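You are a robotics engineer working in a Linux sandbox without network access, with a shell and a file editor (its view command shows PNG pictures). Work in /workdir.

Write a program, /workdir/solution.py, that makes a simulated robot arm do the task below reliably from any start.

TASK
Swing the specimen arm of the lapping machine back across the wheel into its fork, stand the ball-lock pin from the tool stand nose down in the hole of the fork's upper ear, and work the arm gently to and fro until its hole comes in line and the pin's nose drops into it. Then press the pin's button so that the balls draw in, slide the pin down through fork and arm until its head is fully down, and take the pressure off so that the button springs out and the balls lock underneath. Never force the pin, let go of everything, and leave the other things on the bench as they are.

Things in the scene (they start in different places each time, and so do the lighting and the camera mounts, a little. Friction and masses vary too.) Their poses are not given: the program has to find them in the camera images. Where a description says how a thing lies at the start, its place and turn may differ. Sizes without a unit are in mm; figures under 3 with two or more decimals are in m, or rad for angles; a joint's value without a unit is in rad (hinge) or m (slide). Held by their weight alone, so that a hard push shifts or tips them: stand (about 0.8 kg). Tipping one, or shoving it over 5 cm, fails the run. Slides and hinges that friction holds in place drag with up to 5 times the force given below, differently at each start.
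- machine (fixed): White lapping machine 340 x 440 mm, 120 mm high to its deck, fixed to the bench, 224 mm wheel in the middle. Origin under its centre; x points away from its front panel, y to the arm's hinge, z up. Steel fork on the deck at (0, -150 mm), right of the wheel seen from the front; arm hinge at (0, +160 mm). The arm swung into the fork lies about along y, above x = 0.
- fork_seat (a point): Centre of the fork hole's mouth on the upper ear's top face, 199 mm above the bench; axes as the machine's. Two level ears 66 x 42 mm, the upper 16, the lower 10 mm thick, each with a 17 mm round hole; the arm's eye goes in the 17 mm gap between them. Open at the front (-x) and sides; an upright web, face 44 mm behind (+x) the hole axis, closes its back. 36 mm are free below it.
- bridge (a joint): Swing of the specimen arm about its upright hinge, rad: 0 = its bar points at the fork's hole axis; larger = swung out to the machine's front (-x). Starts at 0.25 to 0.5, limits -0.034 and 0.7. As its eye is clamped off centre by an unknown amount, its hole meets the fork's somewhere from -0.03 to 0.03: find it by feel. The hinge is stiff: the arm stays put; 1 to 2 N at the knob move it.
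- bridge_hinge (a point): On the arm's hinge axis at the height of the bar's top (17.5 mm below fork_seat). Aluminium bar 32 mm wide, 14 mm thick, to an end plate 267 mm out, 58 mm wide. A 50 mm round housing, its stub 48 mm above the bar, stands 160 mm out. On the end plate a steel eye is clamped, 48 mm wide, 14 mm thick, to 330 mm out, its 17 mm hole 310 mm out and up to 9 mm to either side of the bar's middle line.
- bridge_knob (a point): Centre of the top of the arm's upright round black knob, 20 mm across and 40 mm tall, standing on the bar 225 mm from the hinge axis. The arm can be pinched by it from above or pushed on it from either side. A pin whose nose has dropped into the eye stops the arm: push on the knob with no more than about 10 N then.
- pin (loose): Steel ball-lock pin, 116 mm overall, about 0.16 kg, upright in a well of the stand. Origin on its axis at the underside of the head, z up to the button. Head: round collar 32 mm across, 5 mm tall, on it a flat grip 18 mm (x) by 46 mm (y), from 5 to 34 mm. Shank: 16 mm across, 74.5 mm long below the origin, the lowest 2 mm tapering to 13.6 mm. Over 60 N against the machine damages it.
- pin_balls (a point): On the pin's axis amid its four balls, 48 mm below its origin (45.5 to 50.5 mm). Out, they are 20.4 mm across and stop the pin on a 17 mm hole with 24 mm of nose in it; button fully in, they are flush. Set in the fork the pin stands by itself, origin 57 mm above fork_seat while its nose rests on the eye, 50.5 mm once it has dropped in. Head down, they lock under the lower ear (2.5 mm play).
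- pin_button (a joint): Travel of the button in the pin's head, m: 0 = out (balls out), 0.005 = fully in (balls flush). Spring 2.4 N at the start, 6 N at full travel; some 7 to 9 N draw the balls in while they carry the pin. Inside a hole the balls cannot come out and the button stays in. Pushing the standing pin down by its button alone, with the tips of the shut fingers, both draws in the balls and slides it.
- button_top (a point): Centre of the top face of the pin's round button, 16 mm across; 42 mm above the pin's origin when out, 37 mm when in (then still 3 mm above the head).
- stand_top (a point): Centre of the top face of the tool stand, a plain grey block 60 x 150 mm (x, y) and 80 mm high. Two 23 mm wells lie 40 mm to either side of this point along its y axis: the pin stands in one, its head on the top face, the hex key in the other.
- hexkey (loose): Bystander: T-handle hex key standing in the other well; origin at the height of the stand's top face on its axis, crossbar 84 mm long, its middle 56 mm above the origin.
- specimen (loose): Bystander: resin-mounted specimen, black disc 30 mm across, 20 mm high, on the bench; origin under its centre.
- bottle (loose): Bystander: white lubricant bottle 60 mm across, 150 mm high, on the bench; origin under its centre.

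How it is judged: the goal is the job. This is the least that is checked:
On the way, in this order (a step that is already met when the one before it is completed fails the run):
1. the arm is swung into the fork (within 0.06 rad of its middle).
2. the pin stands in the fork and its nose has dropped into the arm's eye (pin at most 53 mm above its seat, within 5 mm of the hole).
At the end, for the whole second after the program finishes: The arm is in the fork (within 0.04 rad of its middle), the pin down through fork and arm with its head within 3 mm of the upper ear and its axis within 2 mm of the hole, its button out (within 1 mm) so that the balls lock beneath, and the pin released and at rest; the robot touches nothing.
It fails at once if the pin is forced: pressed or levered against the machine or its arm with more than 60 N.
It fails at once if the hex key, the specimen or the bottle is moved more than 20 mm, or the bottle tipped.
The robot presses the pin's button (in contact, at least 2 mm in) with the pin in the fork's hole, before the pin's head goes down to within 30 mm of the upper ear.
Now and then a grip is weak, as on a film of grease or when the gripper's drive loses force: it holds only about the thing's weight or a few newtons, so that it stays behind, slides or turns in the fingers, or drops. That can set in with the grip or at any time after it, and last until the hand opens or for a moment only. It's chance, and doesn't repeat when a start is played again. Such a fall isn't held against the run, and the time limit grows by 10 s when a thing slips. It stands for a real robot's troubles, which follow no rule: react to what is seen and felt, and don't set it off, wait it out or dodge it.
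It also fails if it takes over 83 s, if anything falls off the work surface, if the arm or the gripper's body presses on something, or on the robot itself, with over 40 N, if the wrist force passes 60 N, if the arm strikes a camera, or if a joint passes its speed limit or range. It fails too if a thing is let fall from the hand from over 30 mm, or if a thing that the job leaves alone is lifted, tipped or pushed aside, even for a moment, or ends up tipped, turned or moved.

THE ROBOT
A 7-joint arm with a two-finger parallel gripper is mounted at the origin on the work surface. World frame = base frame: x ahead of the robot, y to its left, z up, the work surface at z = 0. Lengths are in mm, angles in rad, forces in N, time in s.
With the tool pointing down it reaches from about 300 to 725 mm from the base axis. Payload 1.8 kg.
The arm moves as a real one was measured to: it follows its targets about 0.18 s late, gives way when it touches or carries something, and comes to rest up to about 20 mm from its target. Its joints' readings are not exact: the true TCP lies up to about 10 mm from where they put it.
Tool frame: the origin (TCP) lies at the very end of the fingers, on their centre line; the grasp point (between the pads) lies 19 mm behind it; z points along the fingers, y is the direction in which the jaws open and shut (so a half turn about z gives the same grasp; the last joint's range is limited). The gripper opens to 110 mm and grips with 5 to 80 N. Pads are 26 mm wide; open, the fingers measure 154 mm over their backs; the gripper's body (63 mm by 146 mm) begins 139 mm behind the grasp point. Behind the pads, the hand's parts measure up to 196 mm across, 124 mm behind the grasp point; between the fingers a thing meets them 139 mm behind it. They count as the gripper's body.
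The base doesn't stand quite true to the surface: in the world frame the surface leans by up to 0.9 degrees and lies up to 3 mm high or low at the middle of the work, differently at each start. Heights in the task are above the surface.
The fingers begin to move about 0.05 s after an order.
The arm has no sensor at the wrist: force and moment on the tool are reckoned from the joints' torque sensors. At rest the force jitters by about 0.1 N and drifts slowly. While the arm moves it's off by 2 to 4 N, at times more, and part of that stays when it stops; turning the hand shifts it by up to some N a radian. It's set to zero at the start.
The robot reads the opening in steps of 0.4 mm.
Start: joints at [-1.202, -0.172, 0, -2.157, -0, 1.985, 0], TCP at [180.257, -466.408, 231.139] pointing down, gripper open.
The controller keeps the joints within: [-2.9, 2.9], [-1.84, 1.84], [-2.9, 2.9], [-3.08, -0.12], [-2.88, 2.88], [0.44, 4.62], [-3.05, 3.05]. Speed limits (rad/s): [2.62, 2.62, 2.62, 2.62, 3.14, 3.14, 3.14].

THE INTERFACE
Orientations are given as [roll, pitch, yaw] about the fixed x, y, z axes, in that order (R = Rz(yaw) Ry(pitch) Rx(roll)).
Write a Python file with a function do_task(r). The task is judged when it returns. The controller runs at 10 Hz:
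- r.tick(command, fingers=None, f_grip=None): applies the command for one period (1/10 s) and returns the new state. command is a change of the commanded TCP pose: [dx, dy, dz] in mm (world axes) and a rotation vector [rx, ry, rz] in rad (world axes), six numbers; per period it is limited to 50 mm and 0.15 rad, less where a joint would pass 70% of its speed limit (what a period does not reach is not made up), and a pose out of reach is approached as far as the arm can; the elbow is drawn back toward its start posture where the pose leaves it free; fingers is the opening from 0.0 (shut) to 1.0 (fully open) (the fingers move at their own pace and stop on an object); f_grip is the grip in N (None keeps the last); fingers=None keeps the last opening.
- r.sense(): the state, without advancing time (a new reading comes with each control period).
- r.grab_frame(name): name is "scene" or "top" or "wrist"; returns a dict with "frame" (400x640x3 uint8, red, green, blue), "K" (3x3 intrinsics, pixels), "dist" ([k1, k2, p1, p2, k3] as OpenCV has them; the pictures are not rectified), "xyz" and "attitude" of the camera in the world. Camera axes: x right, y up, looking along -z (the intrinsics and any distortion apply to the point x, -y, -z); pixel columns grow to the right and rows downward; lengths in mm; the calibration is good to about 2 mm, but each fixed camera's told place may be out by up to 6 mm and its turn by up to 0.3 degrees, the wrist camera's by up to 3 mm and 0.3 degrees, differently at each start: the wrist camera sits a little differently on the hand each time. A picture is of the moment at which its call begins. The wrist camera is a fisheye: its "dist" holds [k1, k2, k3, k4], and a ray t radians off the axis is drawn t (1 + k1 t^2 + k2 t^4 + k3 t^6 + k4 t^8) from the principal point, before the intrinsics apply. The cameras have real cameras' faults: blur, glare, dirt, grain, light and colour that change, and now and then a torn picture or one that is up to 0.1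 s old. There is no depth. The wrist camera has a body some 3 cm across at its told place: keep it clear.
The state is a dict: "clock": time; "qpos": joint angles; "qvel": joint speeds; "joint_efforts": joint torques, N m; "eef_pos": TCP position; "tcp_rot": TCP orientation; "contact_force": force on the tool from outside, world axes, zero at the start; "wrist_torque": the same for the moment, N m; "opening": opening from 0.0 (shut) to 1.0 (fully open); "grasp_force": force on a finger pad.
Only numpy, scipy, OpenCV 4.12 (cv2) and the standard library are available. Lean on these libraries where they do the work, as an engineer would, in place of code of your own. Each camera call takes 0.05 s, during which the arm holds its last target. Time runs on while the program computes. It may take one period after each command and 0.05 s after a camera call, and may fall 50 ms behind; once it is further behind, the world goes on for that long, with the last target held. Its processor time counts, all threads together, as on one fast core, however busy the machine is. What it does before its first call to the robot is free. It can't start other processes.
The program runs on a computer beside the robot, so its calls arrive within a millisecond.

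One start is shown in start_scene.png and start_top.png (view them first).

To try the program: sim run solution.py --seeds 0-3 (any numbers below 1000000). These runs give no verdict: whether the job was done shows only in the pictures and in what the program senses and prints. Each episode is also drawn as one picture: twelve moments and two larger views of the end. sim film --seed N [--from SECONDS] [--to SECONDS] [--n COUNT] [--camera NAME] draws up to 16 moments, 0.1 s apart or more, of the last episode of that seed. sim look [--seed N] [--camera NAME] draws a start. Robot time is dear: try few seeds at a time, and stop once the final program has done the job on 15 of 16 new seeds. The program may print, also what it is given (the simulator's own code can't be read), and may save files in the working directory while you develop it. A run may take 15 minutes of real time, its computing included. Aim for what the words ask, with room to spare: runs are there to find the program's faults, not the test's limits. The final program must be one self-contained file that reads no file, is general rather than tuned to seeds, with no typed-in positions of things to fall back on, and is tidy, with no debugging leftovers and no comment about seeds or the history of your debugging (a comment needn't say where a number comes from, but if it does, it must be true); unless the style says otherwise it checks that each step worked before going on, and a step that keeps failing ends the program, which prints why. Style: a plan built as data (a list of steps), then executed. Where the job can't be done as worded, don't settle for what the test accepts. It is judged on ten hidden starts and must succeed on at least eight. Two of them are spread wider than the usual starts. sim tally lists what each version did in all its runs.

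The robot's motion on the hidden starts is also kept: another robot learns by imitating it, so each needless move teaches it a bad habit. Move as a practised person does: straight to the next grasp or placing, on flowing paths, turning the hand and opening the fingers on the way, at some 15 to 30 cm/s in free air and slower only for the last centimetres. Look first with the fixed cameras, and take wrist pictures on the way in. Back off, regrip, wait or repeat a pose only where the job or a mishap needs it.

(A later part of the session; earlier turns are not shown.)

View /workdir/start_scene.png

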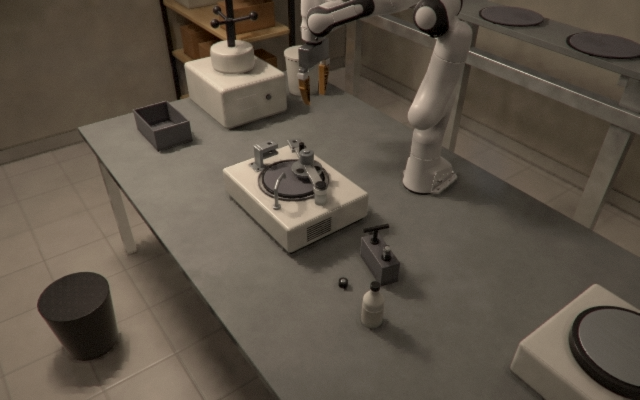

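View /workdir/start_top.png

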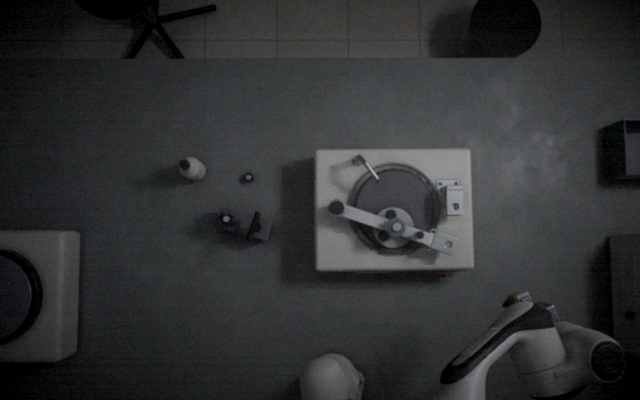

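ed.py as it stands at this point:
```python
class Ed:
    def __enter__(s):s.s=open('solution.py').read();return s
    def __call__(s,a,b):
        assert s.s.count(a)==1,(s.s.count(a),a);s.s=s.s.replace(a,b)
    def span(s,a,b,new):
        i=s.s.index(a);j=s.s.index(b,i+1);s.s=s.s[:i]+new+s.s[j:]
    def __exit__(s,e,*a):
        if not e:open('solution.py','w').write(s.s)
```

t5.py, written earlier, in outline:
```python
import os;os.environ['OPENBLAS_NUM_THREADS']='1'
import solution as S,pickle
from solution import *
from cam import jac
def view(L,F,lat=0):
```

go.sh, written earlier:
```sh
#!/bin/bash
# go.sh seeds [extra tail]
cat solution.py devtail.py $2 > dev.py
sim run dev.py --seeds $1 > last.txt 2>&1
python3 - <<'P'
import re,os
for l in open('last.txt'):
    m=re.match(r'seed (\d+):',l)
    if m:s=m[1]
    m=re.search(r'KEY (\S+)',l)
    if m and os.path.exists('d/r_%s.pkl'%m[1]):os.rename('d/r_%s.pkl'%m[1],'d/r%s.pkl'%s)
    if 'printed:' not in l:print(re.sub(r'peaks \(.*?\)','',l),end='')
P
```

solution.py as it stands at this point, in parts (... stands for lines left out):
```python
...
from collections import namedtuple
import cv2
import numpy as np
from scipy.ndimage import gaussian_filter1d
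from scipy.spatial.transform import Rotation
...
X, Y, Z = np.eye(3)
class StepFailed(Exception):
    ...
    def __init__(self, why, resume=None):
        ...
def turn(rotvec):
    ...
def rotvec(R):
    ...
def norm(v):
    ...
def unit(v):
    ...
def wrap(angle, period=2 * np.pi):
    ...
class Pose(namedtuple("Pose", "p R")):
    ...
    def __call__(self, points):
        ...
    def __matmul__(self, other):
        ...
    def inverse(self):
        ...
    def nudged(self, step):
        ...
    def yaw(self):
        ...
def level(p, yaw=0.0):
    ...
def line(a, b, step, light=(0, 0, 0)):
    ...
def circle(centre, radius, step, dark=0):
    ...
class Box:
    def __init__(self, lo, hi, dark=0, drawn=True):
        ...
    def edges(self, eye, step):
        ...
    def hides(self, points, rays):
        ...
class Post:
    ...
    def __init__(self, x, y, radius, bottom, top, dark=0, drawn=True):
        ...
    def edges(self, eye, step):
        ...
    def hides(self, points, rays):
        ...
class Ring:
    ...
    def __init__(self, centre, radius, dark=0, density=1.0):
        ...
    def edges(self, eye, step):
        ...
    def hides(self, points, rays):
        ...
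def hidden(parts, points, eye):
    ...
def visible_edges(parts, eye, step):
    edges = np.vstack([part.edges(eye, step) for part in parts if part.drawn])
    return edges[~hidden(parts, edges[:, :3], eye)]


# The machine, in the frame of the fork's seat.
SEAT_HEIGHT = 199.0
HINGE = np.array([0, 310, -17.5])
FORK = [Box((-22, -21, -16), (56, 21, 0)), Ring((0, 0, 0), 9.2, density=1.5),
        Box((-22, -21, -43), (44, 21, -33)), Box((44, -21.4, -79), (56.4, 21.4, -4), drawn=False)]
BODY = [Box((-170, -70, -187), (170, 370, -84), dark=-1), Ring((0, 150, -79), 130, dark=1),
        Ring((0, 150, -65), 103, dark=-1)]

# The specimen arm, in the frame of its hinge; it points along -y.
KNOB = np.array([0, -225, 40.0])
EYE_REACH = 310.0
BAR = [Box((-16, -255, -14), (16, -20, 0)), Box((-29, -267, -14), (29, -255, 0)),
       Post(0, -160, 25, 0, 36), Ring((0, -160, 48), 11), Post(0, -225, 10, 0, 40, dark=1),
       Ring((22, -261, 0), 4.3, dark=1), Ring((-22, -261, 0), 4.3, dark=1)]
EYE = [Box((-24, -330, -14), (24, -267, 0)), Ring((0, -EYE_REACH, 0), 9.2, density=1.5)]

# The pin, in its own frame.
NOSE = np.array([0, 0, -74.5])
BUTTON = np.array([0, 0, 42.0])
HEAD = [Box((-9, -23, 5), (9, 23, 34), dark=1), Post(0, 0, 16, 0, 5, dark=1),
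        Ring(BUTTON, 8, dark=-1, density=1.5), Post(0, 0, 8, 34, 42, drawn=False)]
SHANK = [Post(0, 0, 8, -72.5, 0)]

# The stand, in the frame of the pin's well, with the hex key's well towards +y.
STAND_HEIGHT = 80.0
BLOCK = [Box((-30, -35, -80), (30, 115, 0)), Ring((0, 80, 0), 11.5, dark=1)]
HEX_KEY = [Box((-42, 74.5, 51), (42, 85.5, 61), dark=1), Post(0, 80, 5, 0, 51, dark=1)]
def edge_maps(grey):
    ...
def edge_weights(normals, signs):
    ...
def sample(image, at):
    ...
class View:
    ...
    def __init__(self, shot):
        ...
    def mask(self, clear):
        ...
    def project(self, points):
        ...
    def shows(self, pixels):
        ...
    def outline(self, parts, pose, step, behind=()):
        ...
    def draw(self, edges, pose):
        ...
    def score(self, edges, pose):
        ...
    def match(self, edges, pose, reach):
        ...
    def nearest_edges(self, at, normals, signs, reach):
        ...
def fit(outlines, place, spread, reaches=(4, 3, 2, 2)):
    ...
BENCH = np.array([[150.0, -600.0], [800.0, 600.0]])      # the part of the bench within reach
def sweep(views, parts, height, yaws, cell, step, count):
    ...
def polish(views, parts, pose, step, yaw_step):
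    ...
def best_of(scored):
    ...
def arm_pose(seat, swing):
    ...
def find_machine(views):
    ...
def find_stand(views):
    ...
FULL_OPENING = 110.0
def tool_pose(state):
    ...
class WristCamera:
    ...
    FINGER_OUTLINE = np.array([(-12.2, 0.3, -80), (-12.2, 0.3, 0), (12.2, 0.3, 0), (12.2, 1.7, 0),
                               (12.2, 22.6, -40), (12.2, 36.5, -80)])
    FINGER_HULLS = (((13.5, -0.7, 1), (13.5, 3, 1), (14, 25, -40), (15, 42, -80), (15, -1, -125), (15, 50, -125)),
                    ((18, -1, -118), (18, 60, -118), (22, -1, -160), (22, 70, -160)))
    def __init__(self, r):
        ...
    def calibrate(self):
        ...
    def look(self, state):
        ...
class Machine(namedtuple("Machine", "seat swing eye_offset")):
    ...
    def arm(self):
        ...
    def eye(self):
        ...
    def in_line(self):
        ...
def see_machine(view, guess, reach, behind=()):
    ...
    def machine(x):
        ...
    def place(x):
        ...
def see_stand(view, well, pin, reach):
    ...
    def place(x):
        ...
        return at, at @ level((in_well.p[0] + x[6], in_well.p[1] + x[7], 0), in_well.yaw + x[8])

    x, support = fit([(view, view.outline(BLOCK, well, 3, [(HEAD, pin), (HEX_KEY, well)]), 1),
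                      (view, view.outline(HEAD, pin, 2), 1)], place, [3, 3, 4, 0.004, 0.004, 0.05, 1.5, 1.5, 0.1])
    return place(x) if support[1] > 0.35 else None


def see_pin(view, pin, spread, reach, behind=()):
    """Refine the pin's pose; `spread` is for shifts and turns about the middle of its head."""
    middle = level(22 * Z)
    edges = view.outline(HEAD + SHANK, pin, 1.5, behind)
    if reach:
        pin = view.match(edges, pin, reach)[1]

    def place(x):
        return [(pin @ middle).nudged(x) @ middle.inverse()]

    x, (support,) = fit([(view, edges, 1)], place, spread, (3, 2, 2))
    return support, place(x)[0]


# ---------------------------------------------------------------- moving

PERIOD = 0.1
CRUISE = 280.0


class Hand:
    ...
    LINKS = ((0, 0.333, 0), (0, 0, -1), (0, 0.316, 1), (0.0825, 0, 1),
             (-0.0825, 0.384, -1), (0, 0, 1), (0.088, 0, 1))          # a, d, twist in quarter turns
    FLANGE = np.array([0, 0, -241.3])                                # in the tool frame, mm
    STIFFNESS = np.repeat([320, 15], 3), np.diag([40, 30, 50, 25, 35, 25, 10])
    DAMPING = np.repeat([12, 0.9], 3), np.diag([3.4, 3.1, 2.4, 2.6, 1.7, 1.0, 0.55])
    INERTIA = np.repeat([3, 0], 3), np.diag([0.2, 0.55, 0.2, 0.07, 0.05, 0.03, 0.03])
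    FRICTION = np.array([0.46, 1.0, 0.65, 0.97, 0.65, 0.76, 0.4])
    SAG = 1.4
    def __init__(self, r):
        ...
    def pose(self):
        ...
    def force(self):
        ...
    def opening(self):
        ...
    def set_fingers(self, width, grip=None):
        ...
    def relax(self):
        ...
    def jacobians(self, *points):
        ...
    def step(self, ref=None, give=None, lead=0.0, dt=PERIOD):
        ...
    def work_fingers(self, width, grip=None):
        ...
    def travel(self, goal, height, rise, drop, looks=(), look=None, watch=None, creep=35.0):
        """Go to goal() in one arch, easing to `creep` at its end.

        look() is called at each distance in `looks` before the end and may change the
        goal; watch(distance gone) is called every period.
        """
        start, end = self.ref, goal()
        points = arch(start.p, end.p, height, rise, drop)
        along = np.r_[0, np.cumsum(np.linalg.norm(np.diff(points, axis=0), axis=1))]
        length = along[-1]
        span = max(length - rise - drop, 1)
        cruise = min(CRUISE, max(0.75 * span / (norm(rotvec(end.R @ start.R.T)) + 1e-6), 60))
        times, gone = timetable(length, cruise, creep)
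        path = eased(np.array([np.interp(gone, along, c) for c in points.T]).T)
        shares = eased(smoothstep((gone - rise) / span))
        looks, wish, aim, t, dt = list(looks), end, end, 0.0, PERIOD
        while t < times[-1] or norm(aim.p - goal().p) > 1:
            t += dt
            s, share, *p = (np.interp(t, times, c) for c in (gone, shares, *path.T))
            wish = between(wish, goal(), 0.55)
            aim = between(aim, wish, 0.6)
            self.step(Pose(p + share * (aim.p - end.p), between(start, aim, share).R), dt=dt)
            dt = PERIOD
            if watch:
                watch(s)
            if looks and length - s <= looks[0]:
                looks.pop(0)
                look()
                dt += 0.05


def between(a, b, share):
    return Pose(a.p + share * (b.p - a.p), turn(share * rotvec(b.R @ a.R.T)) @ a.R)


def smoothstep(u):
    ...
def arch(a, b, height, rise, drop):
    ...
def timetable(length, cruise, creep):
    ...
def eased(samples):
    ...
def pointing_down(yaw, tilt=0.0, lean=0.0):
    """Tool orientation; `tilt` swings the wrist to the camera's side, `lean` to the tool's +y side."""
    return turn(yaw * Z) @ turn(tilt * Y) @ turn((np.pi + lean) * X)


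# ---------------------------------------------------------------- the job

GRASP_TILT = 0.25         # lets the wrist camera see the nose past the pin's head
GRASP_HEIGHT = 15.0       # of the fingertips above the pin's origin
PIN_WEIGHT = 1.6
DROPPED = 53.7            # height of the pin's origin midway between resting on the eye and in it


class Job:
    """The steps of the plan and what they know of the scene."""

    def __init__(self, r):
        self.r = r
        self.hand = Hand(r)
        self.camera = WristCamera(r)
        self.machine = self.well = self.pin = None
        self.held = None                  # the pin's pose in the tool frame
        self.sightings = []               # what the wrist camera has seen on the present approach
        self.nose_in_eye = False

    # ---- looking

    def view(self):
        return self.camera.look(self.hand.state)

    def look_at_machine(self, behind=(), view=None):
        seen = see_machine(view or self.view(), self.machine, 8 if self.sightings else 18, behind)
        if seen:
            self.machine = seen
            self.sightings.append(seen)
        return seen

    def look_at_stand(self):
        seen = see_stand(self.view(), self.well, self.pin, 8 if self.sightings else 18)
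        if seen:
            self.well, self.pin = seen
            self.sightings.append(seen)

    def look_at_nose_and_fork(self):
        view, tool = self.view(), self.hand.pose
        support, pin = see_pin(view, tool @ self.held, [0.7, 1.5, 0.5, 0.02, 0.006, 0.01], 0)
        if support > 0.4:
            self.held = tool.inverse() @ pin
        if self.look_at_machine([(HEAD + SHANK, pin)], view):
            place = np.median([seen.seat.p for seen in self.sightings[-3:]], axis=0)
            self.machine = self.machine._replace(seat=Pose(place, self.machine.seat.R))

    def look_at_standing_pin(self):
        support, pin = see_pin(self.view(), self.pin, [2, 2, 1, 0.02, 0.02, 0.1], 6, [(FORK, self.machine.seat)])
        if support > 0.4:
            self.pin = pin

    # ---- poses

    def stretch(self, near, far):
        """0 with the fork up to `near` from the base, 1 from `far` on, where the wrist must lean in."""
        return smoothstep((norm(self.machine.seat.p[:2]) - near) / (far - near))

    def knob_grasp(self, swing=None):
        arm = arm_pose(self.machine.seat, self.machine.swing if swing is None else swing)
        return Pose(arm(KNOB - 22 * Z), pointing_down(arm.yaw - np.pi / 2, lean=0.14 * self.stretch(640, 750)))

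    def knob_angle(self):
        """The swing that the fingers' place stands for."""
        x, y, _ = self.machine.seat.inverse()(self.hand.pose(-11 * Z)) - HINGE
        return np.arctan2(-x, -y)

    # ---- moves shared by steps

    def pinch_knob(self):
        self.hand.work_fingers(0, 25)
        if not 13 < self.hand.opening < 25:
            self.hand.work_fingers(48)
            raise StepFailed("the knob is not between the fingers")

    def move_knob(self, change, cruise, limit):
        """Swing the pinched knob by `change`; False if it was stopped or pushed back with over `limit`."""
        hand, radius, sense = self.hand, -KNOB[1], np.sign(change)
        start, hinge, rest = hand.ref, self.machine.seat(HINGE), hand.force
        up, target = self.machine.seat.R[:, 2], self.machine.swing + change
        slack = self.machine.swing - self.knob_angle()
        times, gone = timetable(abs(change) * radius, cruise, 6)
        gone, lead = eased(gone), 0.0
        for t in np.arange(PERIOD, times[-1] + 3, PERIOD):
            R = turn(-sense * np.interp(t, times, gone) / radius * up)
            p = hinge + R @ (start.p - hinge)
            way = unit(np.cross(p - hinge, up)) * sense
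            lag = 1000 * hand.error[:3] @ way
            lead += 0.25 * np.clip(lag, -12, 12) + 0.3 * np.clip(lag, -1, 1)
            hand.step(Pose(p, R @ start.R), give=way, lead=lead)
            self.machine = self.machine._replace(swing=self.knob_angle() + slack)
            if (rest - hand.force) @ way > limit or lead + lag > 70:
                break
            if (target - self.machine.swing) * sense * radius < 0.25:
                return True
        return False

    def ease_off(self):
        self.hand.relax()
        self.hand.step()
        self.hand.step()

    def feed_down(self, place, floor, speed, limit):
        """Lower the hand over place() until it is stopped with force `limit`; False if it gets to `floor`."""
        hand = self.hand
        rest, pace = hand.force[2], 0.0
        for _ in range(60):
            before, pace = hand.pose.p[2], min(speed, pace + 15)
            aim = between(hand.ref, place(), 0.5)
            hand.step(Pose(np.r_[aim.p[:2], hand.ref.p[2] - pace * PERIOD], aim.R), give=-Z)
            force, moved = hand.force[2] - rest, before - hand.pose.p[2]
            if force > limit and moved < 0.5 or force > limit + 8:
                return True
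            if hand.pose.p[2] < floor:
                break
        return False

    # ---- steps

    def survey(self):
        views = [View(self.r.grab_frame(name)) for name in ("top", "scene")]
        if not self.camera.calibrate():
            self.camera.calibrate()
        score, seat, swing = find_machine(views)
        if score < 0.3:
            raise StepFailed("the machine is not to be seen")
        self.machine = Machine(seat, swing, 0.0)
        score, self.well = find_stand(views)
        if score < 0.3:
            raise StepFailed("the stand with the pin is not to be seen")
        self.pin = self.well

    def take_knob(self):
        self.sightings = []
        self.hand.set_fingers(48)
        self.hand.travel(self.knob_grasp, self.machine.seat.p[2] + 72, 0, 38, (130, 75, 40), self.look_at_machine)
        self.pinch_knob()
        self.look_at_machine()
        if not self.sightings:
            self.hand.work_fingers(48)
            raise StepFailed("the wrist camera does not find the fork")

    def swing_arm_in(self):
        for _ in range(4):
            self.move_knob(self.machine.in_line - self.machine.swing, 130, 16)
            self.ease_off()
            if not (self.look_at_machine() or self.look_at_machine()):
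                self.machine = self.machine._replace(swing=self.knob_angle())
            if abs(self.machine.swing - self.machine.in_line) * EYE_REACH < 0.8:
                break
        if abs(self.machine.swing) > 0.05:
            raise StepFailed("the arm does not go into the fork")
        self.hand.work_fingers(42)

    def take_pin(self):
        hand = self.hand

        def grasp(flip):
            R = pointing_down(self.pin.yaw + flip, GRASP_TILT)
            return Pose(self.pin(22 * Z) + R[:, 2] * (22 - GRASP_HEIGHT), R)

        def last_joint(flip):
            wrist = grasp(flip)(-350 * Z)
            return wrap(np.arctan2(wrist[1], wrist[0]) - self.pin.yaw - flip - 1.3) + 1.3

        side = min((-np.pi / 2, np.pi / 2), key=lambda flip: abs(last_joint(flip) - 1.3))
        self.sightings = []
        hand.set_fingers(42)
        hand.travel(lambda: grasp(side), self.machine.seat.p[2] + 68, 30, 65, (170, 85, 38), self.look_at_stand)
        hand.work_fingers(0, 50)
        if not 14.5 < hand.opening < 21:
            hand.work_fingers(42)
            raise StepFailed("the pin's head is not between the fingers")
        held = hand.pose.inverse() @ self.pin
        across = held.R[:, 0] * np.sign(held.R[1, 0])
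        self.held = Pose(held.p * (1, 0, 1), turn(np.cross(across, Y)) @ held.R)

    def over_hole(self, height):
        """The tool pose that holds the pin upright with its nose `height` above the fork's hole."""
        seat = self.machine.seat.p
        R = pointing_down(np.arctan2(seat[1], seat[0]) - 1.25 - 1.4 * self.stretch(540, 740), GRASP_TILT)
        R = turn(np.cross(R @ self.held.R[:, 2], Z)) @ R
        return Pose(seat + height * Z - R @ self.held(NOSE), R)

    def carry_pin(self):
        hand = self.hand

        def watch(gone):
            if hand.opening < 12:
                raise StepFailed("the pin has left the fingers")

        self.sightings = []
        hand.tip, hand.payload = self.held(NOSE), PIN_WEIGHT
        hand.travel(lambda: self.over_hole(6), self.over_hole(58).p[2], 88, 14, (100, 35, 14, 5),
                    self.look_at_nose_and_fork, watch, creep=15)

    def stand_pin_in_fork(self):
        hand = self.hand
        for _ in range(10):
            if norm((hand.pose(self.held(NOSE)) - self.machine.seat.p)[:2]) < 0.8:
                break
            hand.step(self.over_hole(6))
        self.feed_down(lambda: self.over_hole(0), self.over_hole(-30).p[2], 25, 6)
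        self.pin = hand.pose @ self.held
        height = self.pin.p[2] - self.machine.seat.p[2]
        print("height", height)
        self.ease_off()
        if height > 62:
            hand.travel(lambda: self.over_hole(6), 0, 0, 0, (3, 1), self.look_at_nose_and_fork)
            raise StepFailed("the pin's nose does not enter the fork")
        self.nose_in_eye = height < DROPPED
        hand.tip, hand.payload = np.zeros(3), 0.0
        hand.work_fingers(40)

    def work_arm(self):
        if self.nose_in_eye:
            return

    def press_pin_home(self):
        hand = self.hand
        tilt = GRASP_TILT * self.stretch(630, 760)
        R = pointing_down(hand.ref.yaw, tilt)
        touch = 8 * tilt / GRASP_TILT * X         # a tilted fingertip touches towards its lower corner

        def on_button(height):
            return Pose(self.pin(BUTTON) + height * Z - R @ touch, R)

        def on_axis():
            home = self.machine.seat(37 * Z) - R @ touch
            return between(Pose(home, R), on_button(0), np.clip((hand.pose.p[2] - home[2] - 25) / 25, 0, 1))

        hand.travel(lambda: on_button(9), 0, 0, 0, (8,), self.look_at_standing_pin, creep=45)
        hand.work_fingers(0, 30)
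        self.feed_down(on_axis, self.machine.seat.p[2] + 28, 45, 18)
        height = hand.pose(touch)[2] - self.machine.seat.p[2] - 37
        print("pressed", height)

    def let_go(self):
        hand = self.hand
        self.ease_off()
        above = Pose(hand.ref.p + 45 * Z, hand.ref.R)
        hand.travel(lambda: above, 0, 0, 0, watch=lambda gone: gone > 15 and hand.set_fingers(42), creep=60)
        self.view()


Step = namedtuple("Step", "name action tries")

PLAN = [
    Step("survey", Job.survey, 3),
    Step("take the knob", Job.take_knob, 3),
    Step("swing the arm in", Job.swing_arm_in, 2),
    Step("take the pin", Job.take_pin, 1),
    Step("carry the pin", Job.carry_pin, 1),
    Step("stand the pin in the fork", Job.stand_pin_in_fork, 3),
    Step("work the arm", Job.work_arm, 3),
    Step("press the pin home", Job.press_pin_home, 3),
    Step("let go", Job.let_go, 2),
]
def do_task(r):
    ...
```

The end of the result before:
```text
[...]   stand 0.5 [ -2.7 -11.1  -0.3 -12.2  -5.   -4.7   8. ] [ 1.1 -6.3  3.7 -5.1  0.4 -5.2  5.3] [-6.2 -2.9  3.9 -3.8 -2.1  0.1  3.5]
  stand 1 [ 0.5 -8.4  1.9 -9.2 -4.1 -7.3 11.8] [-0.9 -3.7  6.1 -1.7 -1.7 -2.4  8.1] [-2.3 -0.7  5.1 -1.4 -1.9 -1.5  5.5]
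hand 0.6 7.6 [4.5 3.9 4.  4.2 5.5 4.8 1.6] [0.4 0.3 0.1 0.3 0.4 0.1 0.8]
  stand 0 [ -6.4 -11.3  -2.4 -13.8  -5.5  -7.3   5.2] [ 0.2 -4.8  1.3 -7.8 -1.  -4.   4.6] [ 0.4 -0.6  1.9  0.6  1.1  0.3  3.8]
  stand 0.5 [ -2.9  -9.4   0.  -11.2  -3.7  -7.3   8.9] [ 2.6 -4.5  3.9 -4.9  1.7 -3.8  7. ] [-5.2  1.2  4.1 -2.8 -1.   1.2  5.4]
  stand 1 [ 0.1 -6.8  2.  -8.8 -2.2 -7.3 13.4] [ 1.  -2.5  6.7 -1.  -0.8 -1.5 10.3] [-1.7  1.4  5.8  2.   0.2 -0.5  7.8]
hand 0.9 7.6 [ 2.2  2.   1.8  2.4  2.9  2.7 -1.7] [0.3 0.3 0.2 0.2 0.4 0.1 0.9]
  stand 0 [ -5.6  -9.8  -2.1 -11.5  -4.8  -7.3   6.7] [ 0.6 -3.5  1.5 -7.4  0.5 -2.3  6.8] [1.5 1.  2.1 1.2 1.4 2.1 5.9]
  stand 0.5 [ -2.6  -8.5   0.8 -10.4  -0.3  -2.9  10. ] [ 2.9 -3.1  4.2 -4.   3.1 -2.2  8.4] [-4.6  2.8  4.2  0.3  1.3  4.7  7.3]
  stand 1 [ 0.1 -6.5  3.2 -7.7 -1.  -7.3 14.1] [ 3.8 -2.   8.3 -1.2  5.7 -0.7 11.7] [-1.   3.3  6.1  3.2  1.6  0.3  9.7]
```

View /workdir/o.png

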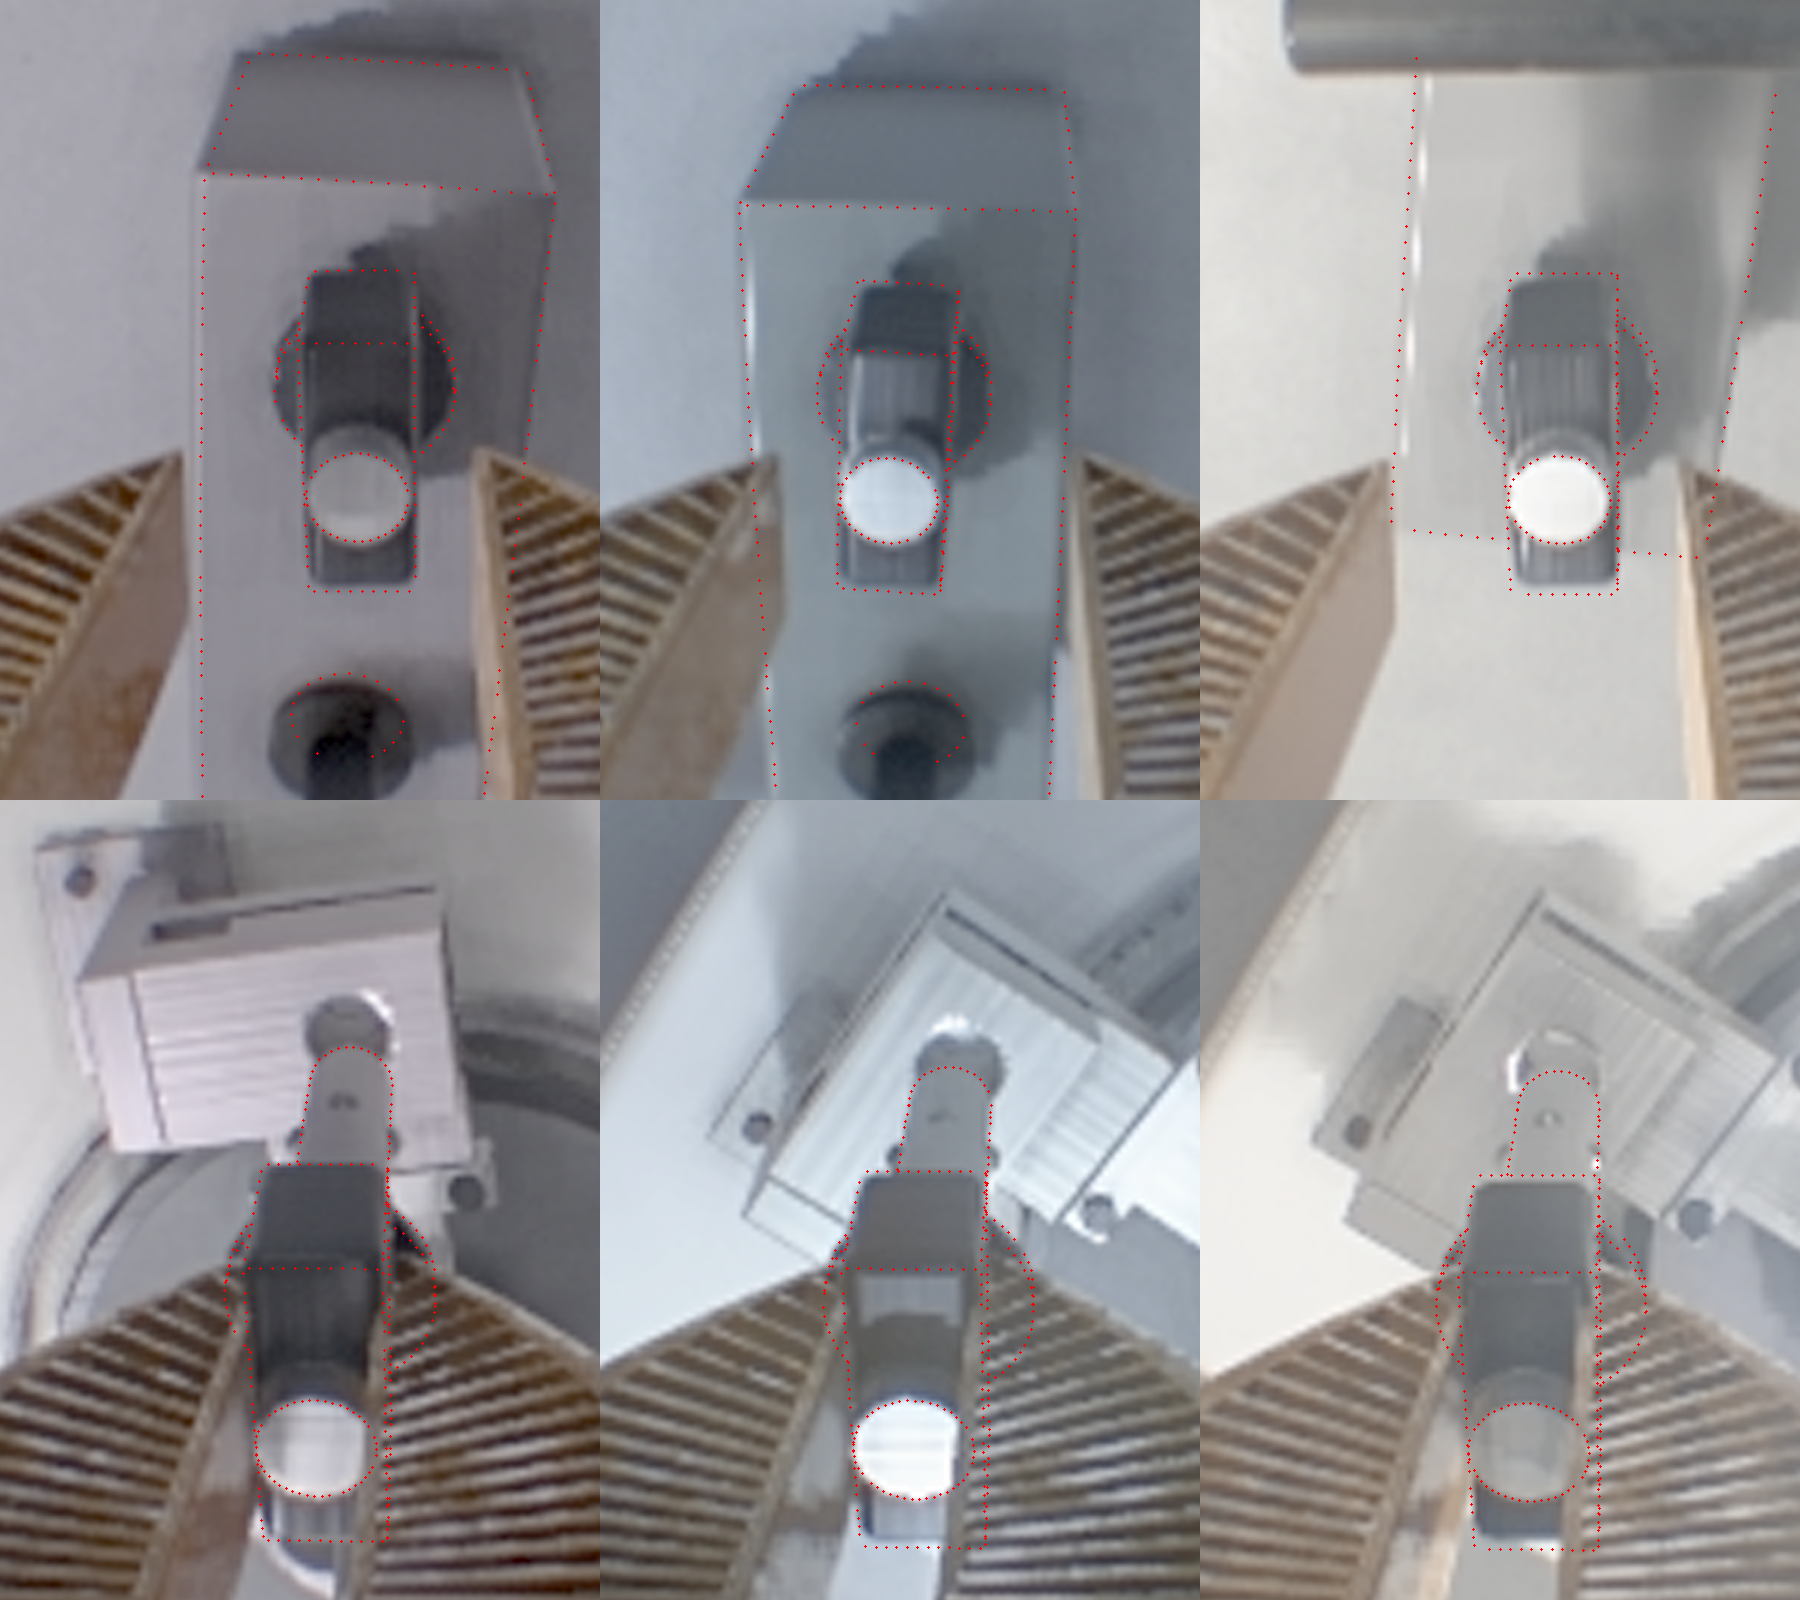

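```bash
cd /workdir; python3 - <<'E'
from ed import Ed
with Ed() as e:
    e("BLOCK = [Box((-30, -35, -80), (30, 115, 0)), Ring((0, 80, 0), 11.5, dark=1)]","BLOCK = [Box((-29.8, -34.8, -80), (29.8, 114.8, 0))]")
    e("Post(0, 80, 5, 0, 51, dark=1)]","Post(0, 80, 5, 4, 51, dark=1),\n           Post(0, 80, 13.5, 0, 4, dark=1)]")
    e("(HEX_KEY, well)]), 1)","(HEX_KEY, well)]), 0.4)");e("[3, 3, 4, 0.004, 0.004, 0.05, 1.5, 1.5, 0.1]","[3, 3, 5, 0.005, 0.005, 0.05, 0.8, 0.8, 0.1]")
E
cat > t6.py <<'E'
from t5 import *
for a in(.7,.9):
    S.HEAD[:3]=[Box((-8.4,-23+a,5+a),(8.4,23-a,34-a),dark=1),Post(0,0,15.7,0,5,dark=1),Ring(BUTTON,7.8,dark=-1,density=1.5)];E=[];E2=[]
    for i,L in LL.items():
        e=[]
        for F in fits(L,'see_pin')[:4]:
            v,t=view(L,F);p=Pose(*F['P'][0])
            for k in range(3):su,p=see_pin(v,p,[1,4,6,.02,.006,.01],0)
            e.append(p.inverse()(t.p)[2]-H[i])
        E.append([np.median(e),np.std(e),su*100]);e=[];zt=[t[0]['eef_pos'][2] for t in L['ticks'] if t[4][:5]=='carry'][0]-H[i]
        w,p=[Pose(np.r_[q[0][:2],84],q[1]) for q in fits(L,'see_stand')[0]['P']]
        for F in fits(L,'see_stand')[-3:]:
            v,t=view(L,F,.005);w,p=see_stand(v,w,p,8) or (w,p);e.append(p.p[2]-zt)
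        E2.append(e)
    print('hand',a,*np.array(E).T);print('  stand',*np.array(E2).T)
# machine dimensions, seat height tied to the contact height
ex=[(BODY[:1],(0,150,0),10),(BODY[1:2],(0,150,0),8),(BODY[2:],(0,150,0),8),(FORK[:1],(0,0,0),2),(FORK[1:2],(0,0,0),2)]
FR=[]
for i,L in LL.items():
    ms=fits(L,'see_machine');late=[f for f in ms if f['frame']>fits(L,'see_stand')[0]['frame']]
    for F in ms[1:5]+late[:2]:
        v,t=view(L,F,.005);s,_,a,e=[Pose(*q) for q in F['P']];pin=[(HEAD+SHANK,Pose(*f['P'][0])) for f in fits(L,'see_pin') if f['frame']==F['frame']]
        FR.append([v,s,[v.outline(m,s,st,[(FORK,s),(BAR,a),(EYE,e)]+pin) for m,c,st in ex],ZS[i]])
D=np.zeros((5,5));sp=np.array([[.01,.01,1e-3,1e-3,3]]+[[.02,.02,1,1,5]]*2+[[.02,.02,1,1,.01],[.1,.1,.001,.001,.001]]).ravel()
for it in range(6):
    Hs=np.diag(1/sp**2);g=-D.ravel()/sp**2;back=[]
    for v,s,es,z in FR:
        pr=lambda x:v.project(s.nudged(x)(np.vstack([(e[:,:3]-c)*[1+d[0],1+d[1],1]+c+d[2:] for e,(m,c,st),d in zip(es,ex,D+x[6:].reshape(5,5))])))
        at=pr(np.zeros(31));_,n,sg=v.draw(np.vstack(es),s);o,c=v.nearest_edges(at,n,sg,3 if it<3 else 2);w=c/(1+(o/.6)**2)
        A=np.array([((pr(d)-at)*n).sum(1)/1e-4 for d in np.eye(31)*1e-4]).T;Hh=A.T*w@A;b=A.T@(w*o);Hh[2,2]+=2;b[2]+=2*(z-s.p[2])
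        I=np.linalg.inv(Hh[:6,:6]);Hs+=Hh[6:,6:]-Hh[6:,:6]@I@Hh[:6,6:];g+=b[6:]-Hh[6:,:6]@I@b[:6];back.append((I,Hh,b))
    d=np.linalg.solve(Hs,g);D+=d.reshape(5,5)
    for f,(I,Hh,b) in zip(FR,back):f[1]=f[1].nudged(I@(b[:6]-Hh[:6,6:]@d))
print(D*[100,100,1,1,1])
for k in range(3):print(np.array([np.r_[f[1].R[:2,2]*1000,f[1].p[2]-f[3]][k] for f in FR]).reshape(7,6))
E
python3 t6.py
```

```text
hand 0.7 [3.6 3.1 3.1 3.5 4.  4.5 0.8] [0.4 0.2 0.1 0.2 0.6 0.1 0.2] [74.1 75.  56.6 73.9 67.6 70.6 72.4]
  stand [-6.3 -3.2 -2.9  0.1 -4.  -4.5  2.1] [-3.7 -2.8 -1.2 -5.2 -2.6 -3.8  2.3] [-1.4 -2.4 -0.4 -3.3 -0.7 -4.5  1.9]
hand 0.9 [ 2.3  1.9  1.5  2.3  2.7  3.2 -0.9] [0.5 0.1 0.2 0.2 0.5 0.2 0.2] [68.9 71.8 58.2 73.9 65.1 71.3 77.2]
  stand [-6.3 -3.1 -2.8 -0.  -3.9 -4.5  2.7] [-3.4 -2.4 -0.8 -4.6 -2.4 -2.4  3.2] [-0.7 -1.2  0.2 -2.2 -0.4 -2.3  2.6]
[[ 0.4  0.3 -0.   0.  -4.6]
 [-1.8 -0.  -0.  -2.4  3.7]
 [ 1.5  1.6 -0.1  0.2 -2.9]
 [ 1.1  1.3  0.3 -0.3  0. ]
 [-2.2  1.1  0.  -0.   0. ]]
[[-15.7 -25.5 -29.  -23.9 -15.8 -15.8]
 [ -3.6  -3.   -6.2  -9.9  -1.5  -1.4]
 [-26.2 -26.5 -27.3 -19.8 -18.4 -20.4]
 [-30.6 -30.1 -33.9 -33.2  -9.6 -14.6]
 [-14.7 -16.3 -17.8 -16.8 -10.8 -16.2]
 [-20.2 -21.7 -23.  -18.8 -16.1 -16. ]
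 [-19.5 -18.7 -22.2 -11.4 -17.3 -13.7]]
[[ -7.8  -8.3  -8.6  -1.6  -9.7  -5. ]
 [ -0.   -0.7   0.9   4.1   0.9   3.9]
 [-13.1 -11.7  -9.9  -4.4 -17.   -9.3]
 [  3.2  -0.5   1.6   1.    0.8   4.1]
 [ -6.9  -8.2  -5.5  -3.9 -13.5  -8.3]
 [-13.2 -11.2  -9.6  -5.1 -12.5  -7.1]
 [ -1.   -3.1  -2.7   2.3  -0.1  -0.5]]
[[ 1.2  1.5  1.6 -0.  -0.  -0. ]
 [ 0.3  0.4  0.6  0.  -0.9 -0.9]
 [-0.1  0.5  0.6 -0.5 -1.1 -0.6]
 [ 0.4  0.5  1.1 -0.  -0.6 -1.2]
 [-0.4 -0.4 -0.2 -0.4 -1.2 -0.5]
 [-0.  -0.2 -0.1 -1.1 -1.3 -0.4]
 [ 1.9  2.3  2.5  0.8  0.9  0.7]]
```

```bash
cd /workdir; python3 - <<'E'
from ed import Ed
with Ed() as e:
    e.span("FORK = [","# The specimen arm, in",'''FORK = [Box((-22.1, -21.2, -16), (56.6, 21.2, 0)), Ring((0, 0, 0), 9.2, density=1.5),
        Box((-22, -21, -43), (44, 21, -33)), Box((44, -21.6, -79), (57, 21.6, -4), drawn=False)]
BODY = [Box((-170.5, -70.5, -187), (170.5, 370.5, -88), dark=-1), Ring((0, 150, -77), 129, dark=1),
        Ring((0, 150, -68), 104.5, dark=-1)]

''')
    e("# The pin, in its own frame.","# The pin, in its own frame. The grip's rounded edges make it look smaller than it measures.")
    e("Box((-9, -23, 5), (9, 23, 34), dark=1), Post(0, 0, 16, 0, 5, dark=1)","Box((-8.4, -21.9, 6.1), (8.4, 21.9, 32.9), dark=1), Post(0, 0, 15.7, 0, 5, dark=1)");e("Ring(BUTTON, 8,","Ring(BUTTON, 7.8,")
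    e.span("def see_pin","# ---------------------------------------------------------------- moving",'''def about_head(pin, step):
    """The pin's pose nudged about the middle of its head."""
    middle = level(22 * Z)
    return (pin @ middle).nudged(np.asarray(step, float)) @ middle.inverse()


def see_pin(view, pin, spread, reach=0, behind=()):
    """Refine the pin's pose; None if the picture doesn't bear it out."""
    edges = view.outline(HEAD + SHANK, pin, 1.5, behind)
    if reach:
        pin = view.match(edges, pin, reach)[1]
    x, (support,) = fit([(view, edges, 1)], lambda x: [about_head(pin, x)], spread, (3, 3, 2, 2))
    return about_head(pin, x) if support > 0.35 else None


def see_held_pin(view, pin):
    """Refine the pose of the gripped pin, which can slide and turn in the plane of the pads."""
    edges = view.outline(HEAD + SHANK, pin, 2.5)
    for _ in range(2):
        for axis, amounts in ((2, np.arange(-24, 25, 2)), (3, np.arange(-0.4, 0.41, 0.04)), (1, range(-8, 9, 2))):
            pin = max((about_head(pin, np.eye(6)[axis] * a) for a in amounts), key=lambda at: view.score(edges, at))
    return see_pin(view, pin, [0.7, 3, 5, 0.02, 0.006, 0.01])


def see_button(view, seat):
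    """How far in the button is of a pin whose head is down on the fork; None if no such pin is seen."""
    turned = [seat @ level((0, 0, 0), yaw) for yaw in np.arange(0, np.pi, 0.15)]
    pin = best_of(view.match(view.outline(HEAD, at, 2.5), at, 4) for at in turned)[1]
    head = view.outline(HEAD[:2], pin, 1.5, [(HEAD[2:], pin)])

    def place(x):
        at = pin @ level(x[:3], x[3])
        return at, at @ level(-x[4] * Z)

    x, support = fit([(view, head, 1), (view, view.outline(HEAD[2:], pin, 1.5), 1)], place, [2, 2, 1, 0.1, 3])
    return x[4] if min(support) > 0.3 else None


''')
    e('''            if watch:
                watch(s)
''','''            if watch and watch(s):
                self.brake((self.ref.p - before) / (t - then))
                return False
''')
    e("            t += dt\n","            before, then, t = self.ref.p, t, t + dt\n")
    e('''                dt += 0.05
''','''                dt += 0.05
        return True

    def brake(self, velocity):
        for share in (0.65, 0.35, 0.1, 0, 0):
            self.step(Pose(self.ref.p + share * PERIOD * velocity, self.ref.R))
''')
    e("goal; watch(distance gone) is called every period.","goal; watch(distance gone) is called every period and ends the move early by\n        returning true. Returns whether the goal was reached.")
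    e("        self.nose_in_eye = False\n","        self.nose_in_eye = False\n        self.drag = 6.0                   # how far the hand's spring must be wound up to move the knob\n")
    e.span("    def look_at_nose_and_fork","    # ---- poses",'''    def look_at_held_pin(self, view=None):
        tool = self.hand.pose
        pin = see_held_pin(view or self.view(), tool @ self.held)
        if pin:
            held = tool.inverse() @ pin
            slipped = norm(held(NOSE) - self.held(NOSE)) > 2.5
            self.held = between(self.held, held, 1 if slipped else 0.6)

    def look_at_nose_and_fork(self):
        view = self.view()
        self.look_at_held_pin(view)
        if self.look_at_machine([(HEAD + SHANK, self.hand.pose @ self.held)], view):
            place = np.median([seen.seat.p for seen in self.sightings[-3:]], axis=0)
            self.machine = self.machine._replace(seat=Pose(place, self.machine.seat.R))

    def look_at_standing_pin(self):
        spread = [2, 2, 2, 0.02, 0.02, 0.1]
        self.pin = see_pin(self.view(), self.pin, spread, 7, [(FORK, self.machine.seat)]) or self.pin

''')
    e.span("    def move_knob","    def ease_off",'''    def move_knob(self, target, cruise, limit, wind_up):
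        """Swing the pinched knob to `target`; False if that takes over `limit` in force or `wind_up` in lead."""
        hand, radius, change = self.hand, -KNOB[1], target - self.machine.swing
        start, hinge, up = hand.ref, self.machine.seat(HINGE), self.machine.seat.R[:, 2]
        sense, slack = np.sign(change), self.machine.swing - self.knob_angle()
        times, gone = timetable(abs(change) * radius + 1, cruise, 6)
        gone, lead, arrived = eased(gone), 0.8 * self.drag, False
        for t in np.arange(PERIOD, times[-1] + 3, PERIOD):
            R = turn(-sense * np.interp(t, times, gone) / radius * up)
            p = hinge + R @ (start.p - hinge)
            way = unit(np.cross(p - hinge, up)) * sense
            lag = 1000 * hand.error[:3] @ way
            lead += 0.2 * np.clip(lag, -12, 12) + 0.3 * np.clip(lag, -2, 2)
            hand.step(Pose(p, R @ start.R), give=way, lead=lead)
            before, swing = self.machine.swing, self.knob_angle() + slack
            self.machine = self.machine._replace(swing=swing)
            arrived = (target - swing - 1.2 * (swing - before)) * sense < 0      # it coasts for about a period
            if arrived or (self.knob_rest - hand.force) @ way > limit or lead + lag > wind_up:
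                break
        if arrived and abs(change) * radius > 3:
            self.drag = max(lead + lag, 2)
        self.ease_off()
        return arrived

''')
    e("        self.hand.work_fingers(0, 25)\n","        self.knob_rest = self.hand.force\n        self.hand.work_fingers(0, 25)\n")
    e("        self.drag = 6.0 ","        self.knob_rest = None             # the force reading before the knob was pinched\n        self.drag = 6.0 ")
    e.span("    def feed_down","    # ---- steps",'''    def feed_down(self, place, floor, speed, limit, rest):
        """Lower the hand over place() to `floor`, or until it is stopped with limit() more force than `rest`."""
        hand, pace = self.hand, 0.0
        while hand.pose.p[2] > floor and hand.pose.p[2] - hand.ref.p[2] < 60:
            before, pace = hand.pose.p[2], min(speed, pace + 15)
            aim = between(hand.ref, place(), 0.5)
            hand.step(Pose(np.r_[aim.p[:2], hand.ref.p[2] - pace * PERIOD], aim.R), give=-Z)
            force, moved = hand.force[2] - rest, before - hand.pose.p[2]
            if force > limit() and moved < 0.6 or force > limit() + 8:
                break

''')
    e.span("    def swing_arm_in","    def take_pin",'''    def swing_arm_in(self):
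        for _ in range(3):
            self.move_knob(self.machine.in_line, 130, 16, 70)
            self.look_at_machine() or self.look_at_machine()
            if abs(self.machine.swing - self.machine.in_line) * EYE_REACH < 1.3:
                break
        self.hand.work_fingers(42)
        if abs(self.machine.swing) > 0.05:
            raise StepFailed("the arm does not go into the fork", "take the knob")

''')
    e("np.cross(R @ self.held.R[:, 2], Z))","np.cross(R @ self.held.R[:, 2], self.machine.seat.R[:, 2]))")
    e.span("    def carry_pin","Step = namedtuple",'''    def nose(self):
        """Where the held pin's nose is, from the fork's seat."""
        return self.hand.pose(self.held(NOSE)) - self.machine.seat.p

    def carry_pin(self):
        hand = self.hand
        self.sightings = []
        hand.tip, hand.payload = self.held(NOSE), PIN_WEIGHT
        if not hand.travel(lambda: self.over_hole(6), self.over_hole(58).p[2], 88, 14, (100, 35, 14, 5),
                           self.look_at_nose_and_fork, lambda gone: hand.opening < 10, creep=15):
            raise StepFailed("the pin has left the fingers")

    def feel_for_hole(self, rest):
        """With the nose pressed lightly on the ear, slide it in a widening spiral until it sinks."""
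        hand = self.hand
        hand.relax()
        self.look_at_nose_and_fork()
        sight = (hand.pose @ self.camera.mount).p - self.machine.seat.p
        ear = self.nose()[2]
        centre = self.over_hole(ear)
        middle = centre.p + np.clip(ear, -5, 5) * sight / sight[2] * (1, 1, 0)     # touch corrects the depth seen
        for angle in np.r_[np.zeros(4), np.sqrt(np.arange(70)) * 2.4]:
            p = middle + 0.22 * angle * np.array([np.cos(angle), np.sin(angle), 0])
            hand.step(between(hand.ref, Pose(p - 6 * Z, centre.R), 0.7), give=-Z)
            if self.nose()[2] < ear - 2.5:
                return True
        return False

    def stand_pin_in_fork(self):
        hand = self.hand

        def place():
            """Over the hole as seen until the nose is in; from there on the hole guides it."""
            aim = self.over_hole(0)
            return aim if self.nose()[2] > -6 else Pose(aim.p + self.nose(), aim.R)

        for _ in range(10):
            if norm(self.nose()[:2]) < 0.8:
                break
            hand.step(self.over_hole(6))
        rest = hand.force[2]
        self.feed_down(place, self.over_hole(-32).p[2], 30, lambda: 4 if self.nose()[2] > -8 else 6, rest)
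        if self.nose()[2] > -8 and self.feel_for_hole(rest):
            self.feed_down(lambda: hand.pose, self.over_hole(-32).p[2], 30, lambda: 6, rest)
        self.ease_off()
        self.look_at_held_pin()
        depth = -self.nose()[2]
        print("depth", self.nose())
        if depth < 11:
            hand.travel(lambda: self.over_hole(6), 0, 0, 0, (3, 1), self.look_at_nose_and_fork)
            raise StepFailed("the pin's nose does not enter the fork")
        self.pin, self.nose_in_eye = hand.pose @ self.held, depth > DROPPED
        hand.tip, hand.payload = np.zeros(3), 0.0
        hand.work_fingers(38)

    def work_arm(self):
        """Unless the nose has already found the eye, work the arm to and fro until the pin stops it both ways."""
        if self.nose_in_eye:
            return
        hand, top = self.hand, self.pin(BUTTON)[2] + 8
        hand.set_fingers(42)
        hand.travel(self.knob_grasp, top + 12, max(top - hand.ref.p[2], 0), 60)
        self.pinch_knob()
        sense, stops = 1 if self.machine.in_line > self.machine.swing else -1, []
        for stroke in (0.014, 0.02, 0.03, 0.04, 0.065, 0.065, 0.065, 0.065):
            target = stops[0] + sense * 0.02 if stops else self.machine.in_line + sense * stroke
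            free = self.move_knob(np.clip(target, -0.04, 0.04), 10, 10, self.drag + 12)
            stops = [] if free else stops[-1:] + [self.machine.swing]
            self.nose_in_eye = len(stops) == 2 and abs(stops[1] - stops[0]) * EYE_REACH < 5
            if self.nose_in_eye:
                self.move_knob(np.mean(stops), 6, 10, self.drag + 6)
                break
            sense, stops = -sense, stops[-1:]
        hand.work_fingers(42)
        if not self.nose_in_eye:
            raise StepFailed("the pin's nose does not drop into the eye")

    def press_pin_home(self):
        hand, seat = self.hand, self.machine.seat
        share = self.stretch(630, 760)
        R = pointing_down(self.over_hole(0).yaw if share else hand.ref.yaw, GRASP_TILT * share)
        touch = 8 * min(1, 3 * share) * X         # a tilted fingertip touches towards its lower corner

        def on_button(height):
            return Pose(self.pin(BUTTON) + height * Z - R @ touch, R)

        def to_go():
            return hand.pose(touch)[2] - seat(PRESSED_BUTTON)[2]

        def on_axis():
            return between(Pose(seat(PRESSED_BUTTON) - R @ touch, R), on_button(0), np.clip(to_go() / 25 - 1, 0, 1))

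        def shut_when_clear(gone):
            if hand.pose(touch)[2] > self.pin(BUTTON)[2] + 3:
                hand.set_fingers(0, 30)

        beside = norm((hand.ref.p - self.pin.p)[:2]) > 40
        hand.travel(lambda: on_button(9), on_button(20 if beside else 0).p[2], 60 if beside else 0, 0, (22,),
                    self.look_at_standing_pin, shut_when_clear, creep=45)
        if hand.opening > 3:
            hand.work_fingers(0, 30)
        self.feed_down(on_axis, seat.p[2] + 28, 50, lambda: 11 if to_go() < 4 else 22, hand.force[2])
        left = to_go()
        print("pressed", left)
        hand.relax()
        clear = Pose(hand.ref.p + (45 if left < 6 else 20) * Z, hand.ref.R)
        hand.travel(lambda: clear, 0, 0, 0, watch=lambda gone: gone > 18 and hand.set_fingers(42), creep=60)
        if left < -7:
            raise StepFailed("the fingers have missed the button")
        if left > 6:
            self.pin, self.nose_in_eye = Pose(seat(left * Z), self.pin.R), False
            raise StepFailed(f"the pin stops {left:.0f} mm short", "work the arm")
        self.pin = Pose(seat.p, self.pin.R)

    def check_lock(self):
        for _ in range(3):
            button = see_button(self.view(), self.machine.seat)
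            print("button", button)
            if button is not None and button < 3:
                return
        raise StepFailed("the pin is not seen to be down with its button out", "press the pin home")


''')
    e.span("DROPPED =","\n\nclass Job","DROPPED = 21.0            # depth of the nose midway between resting on the eye and in it\nPRESSED_BUTTON = np.array([0, 0, 37.0])\n")
    e('Step("let go", Job.let_go, 2)','Step("check the lock", Job.check_lock, 2)')
E
sed -i "s/    if 'printed:' not in l:/    if 'printed:' not in l and ' drawn' not in l:/" go.sh; ./go.sh 3-10
```

```text
seed 3: ran (47.32 s, 0.62 s of it while the program computed)
  : {'wrist_N': 5.53, 'joint_speed': 0.34}
    depth [ 5.49 12.07  1.16]
    stand the pin in the fork: the pin's nose does not enter the fork
    depth [ 4.87 11.4   1.5 ]
    stand the pin in the fork: the pin's nose does not enter the fork
    depth [ 4.71 11.77  1.04]
    stand the pin in the fork: the pin's nose does not enter the fork
    Giving up: 'stand the pin in the fork' keeps failing.
    KEY 363.333 survey@0.0 take@0.0 swing@3.9 take@9.1 carry@12.8 stand@17.0 stand@27.1 stand@36.2
seed 4: ran (21.98 s, 0.58 s of it while the program computed)
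  : {'wrist_N': 13.52, 'joint_speed': 0.37}
    depth [  1.     4.2  -21.14]
    pressed 1.9854211280369611
    button -1.92235123288632
    The pin is home and locked.
    KEY 378.445 survey@0.0 take@0.0 swing@4.3 take@6.4 carry@10.3 stand@14.7 work@16.9 press@16.9 check@20.6
seed 5: ran (11.93 s, 0.58 s of it while the program computed)
  : {'wrist_N': 4.54, 'joint_speed': 0.36}
    carry the pin: the pin has left the fingers
    Giving up: 'carry the pin' keeps failing.
    KEY 373.460 survey@0.0 take@0.0 swing@4.0 take@5.9 carry@9.5
seed 6: ran (24.57 s, 0.62 s of it while the program computed)
  : {'wrist_N': 14.51, 'joint_speed': 0.4}
    depth [  0.76  -1.19 -26.44]
    pressed -1.5369198966351405
    button -0.5875319563108611
    The pin is home and locked.
    KEY 417.448 survey@0.0 take@0.0 swing@4.0 take@8.9 carry@12.8 stand@17.2 work@19.5 press@19.5 check@23.2
seed 7: ran (42.01 s, 0.56 s of it while the program computed)
  : {'wrist_N': 13.48, 'joint_speed': 0.4}
    depth [ 4.35  3.49 -0.1 ]
    stand the pin in the fork: the pin's nose does not enter the fork
    depth [-2.16 -0.34 -2.07]
    stand the pin in the fork: the pin's nose does not enter the fork
    depth [ -5.43  -4.58 -25.46]
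    pressed 0.8674478575470346
    button -2.285022225040482
    The pin is home and locked.
    KEY 348.585 survey@0.0 take@0.0 swing@3.8 take@7.9 carry@11.9 stand@16.3 stand@25.2 stand@34.7 work@37.0 press@37.0 check@40.7
seed 8: ran (25.37 s, 0.53 s of it while the program computed)
  : {'wrist_N': 13.52, 'joint_speed': 0.34}
    depth [  4.57   1.14 -22.29]
    pressed -1.6024749086670056
    button -0.5483373477648834
    The pin is home and locked.
    KEY 403.450 survey@0.0 take@0.0 swing@4.4 take@10.4 carry@14.0 stand@18.1 work@20.2 press@20.2 check@24.0
seed 9: ran (46.78 s, 0.58 s of it while the program computed)
  : {'wrist_N': 5.41, 'joint_speed': 0.33}
    depth [ 4.74 14.52  0.26]
    stand the pin in the fork: the pin's nose does not enter the fork
    depth [ 3.87  7.63 -0.32]
    stand the pin in the fork: the pin's nose does not enter the fork
    depth [ 3.86 15.1   0.42]
    stand the pin in the fork: the pin's nose does not enter the fork
    Giving up: 'stand the pin in the fork' keeps failing.
    KEY 389.817 survey@0.0 take@0.0 swing@4.2 take@8.5 carry@12.1 stand@16.1 stand@26.2 stand@35.5
seed 10: ran (21.97 s, 0.57 s of it while the program computed)
  : {'wrist_N': 12.42, 'joint_speed': 0.39}
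    depth [ -1.78  -0.5  -24.35]
    pressed -1.5970934972810937
    button -0.7440158065478185
    The pin is home and locked.
    KEY 416.506 survey@0.0 take@0.0 swing@4.1 take@6.3 carry@10.2 stand@14.9 work@17.0 press@17.0 check@20.6
8 run
```

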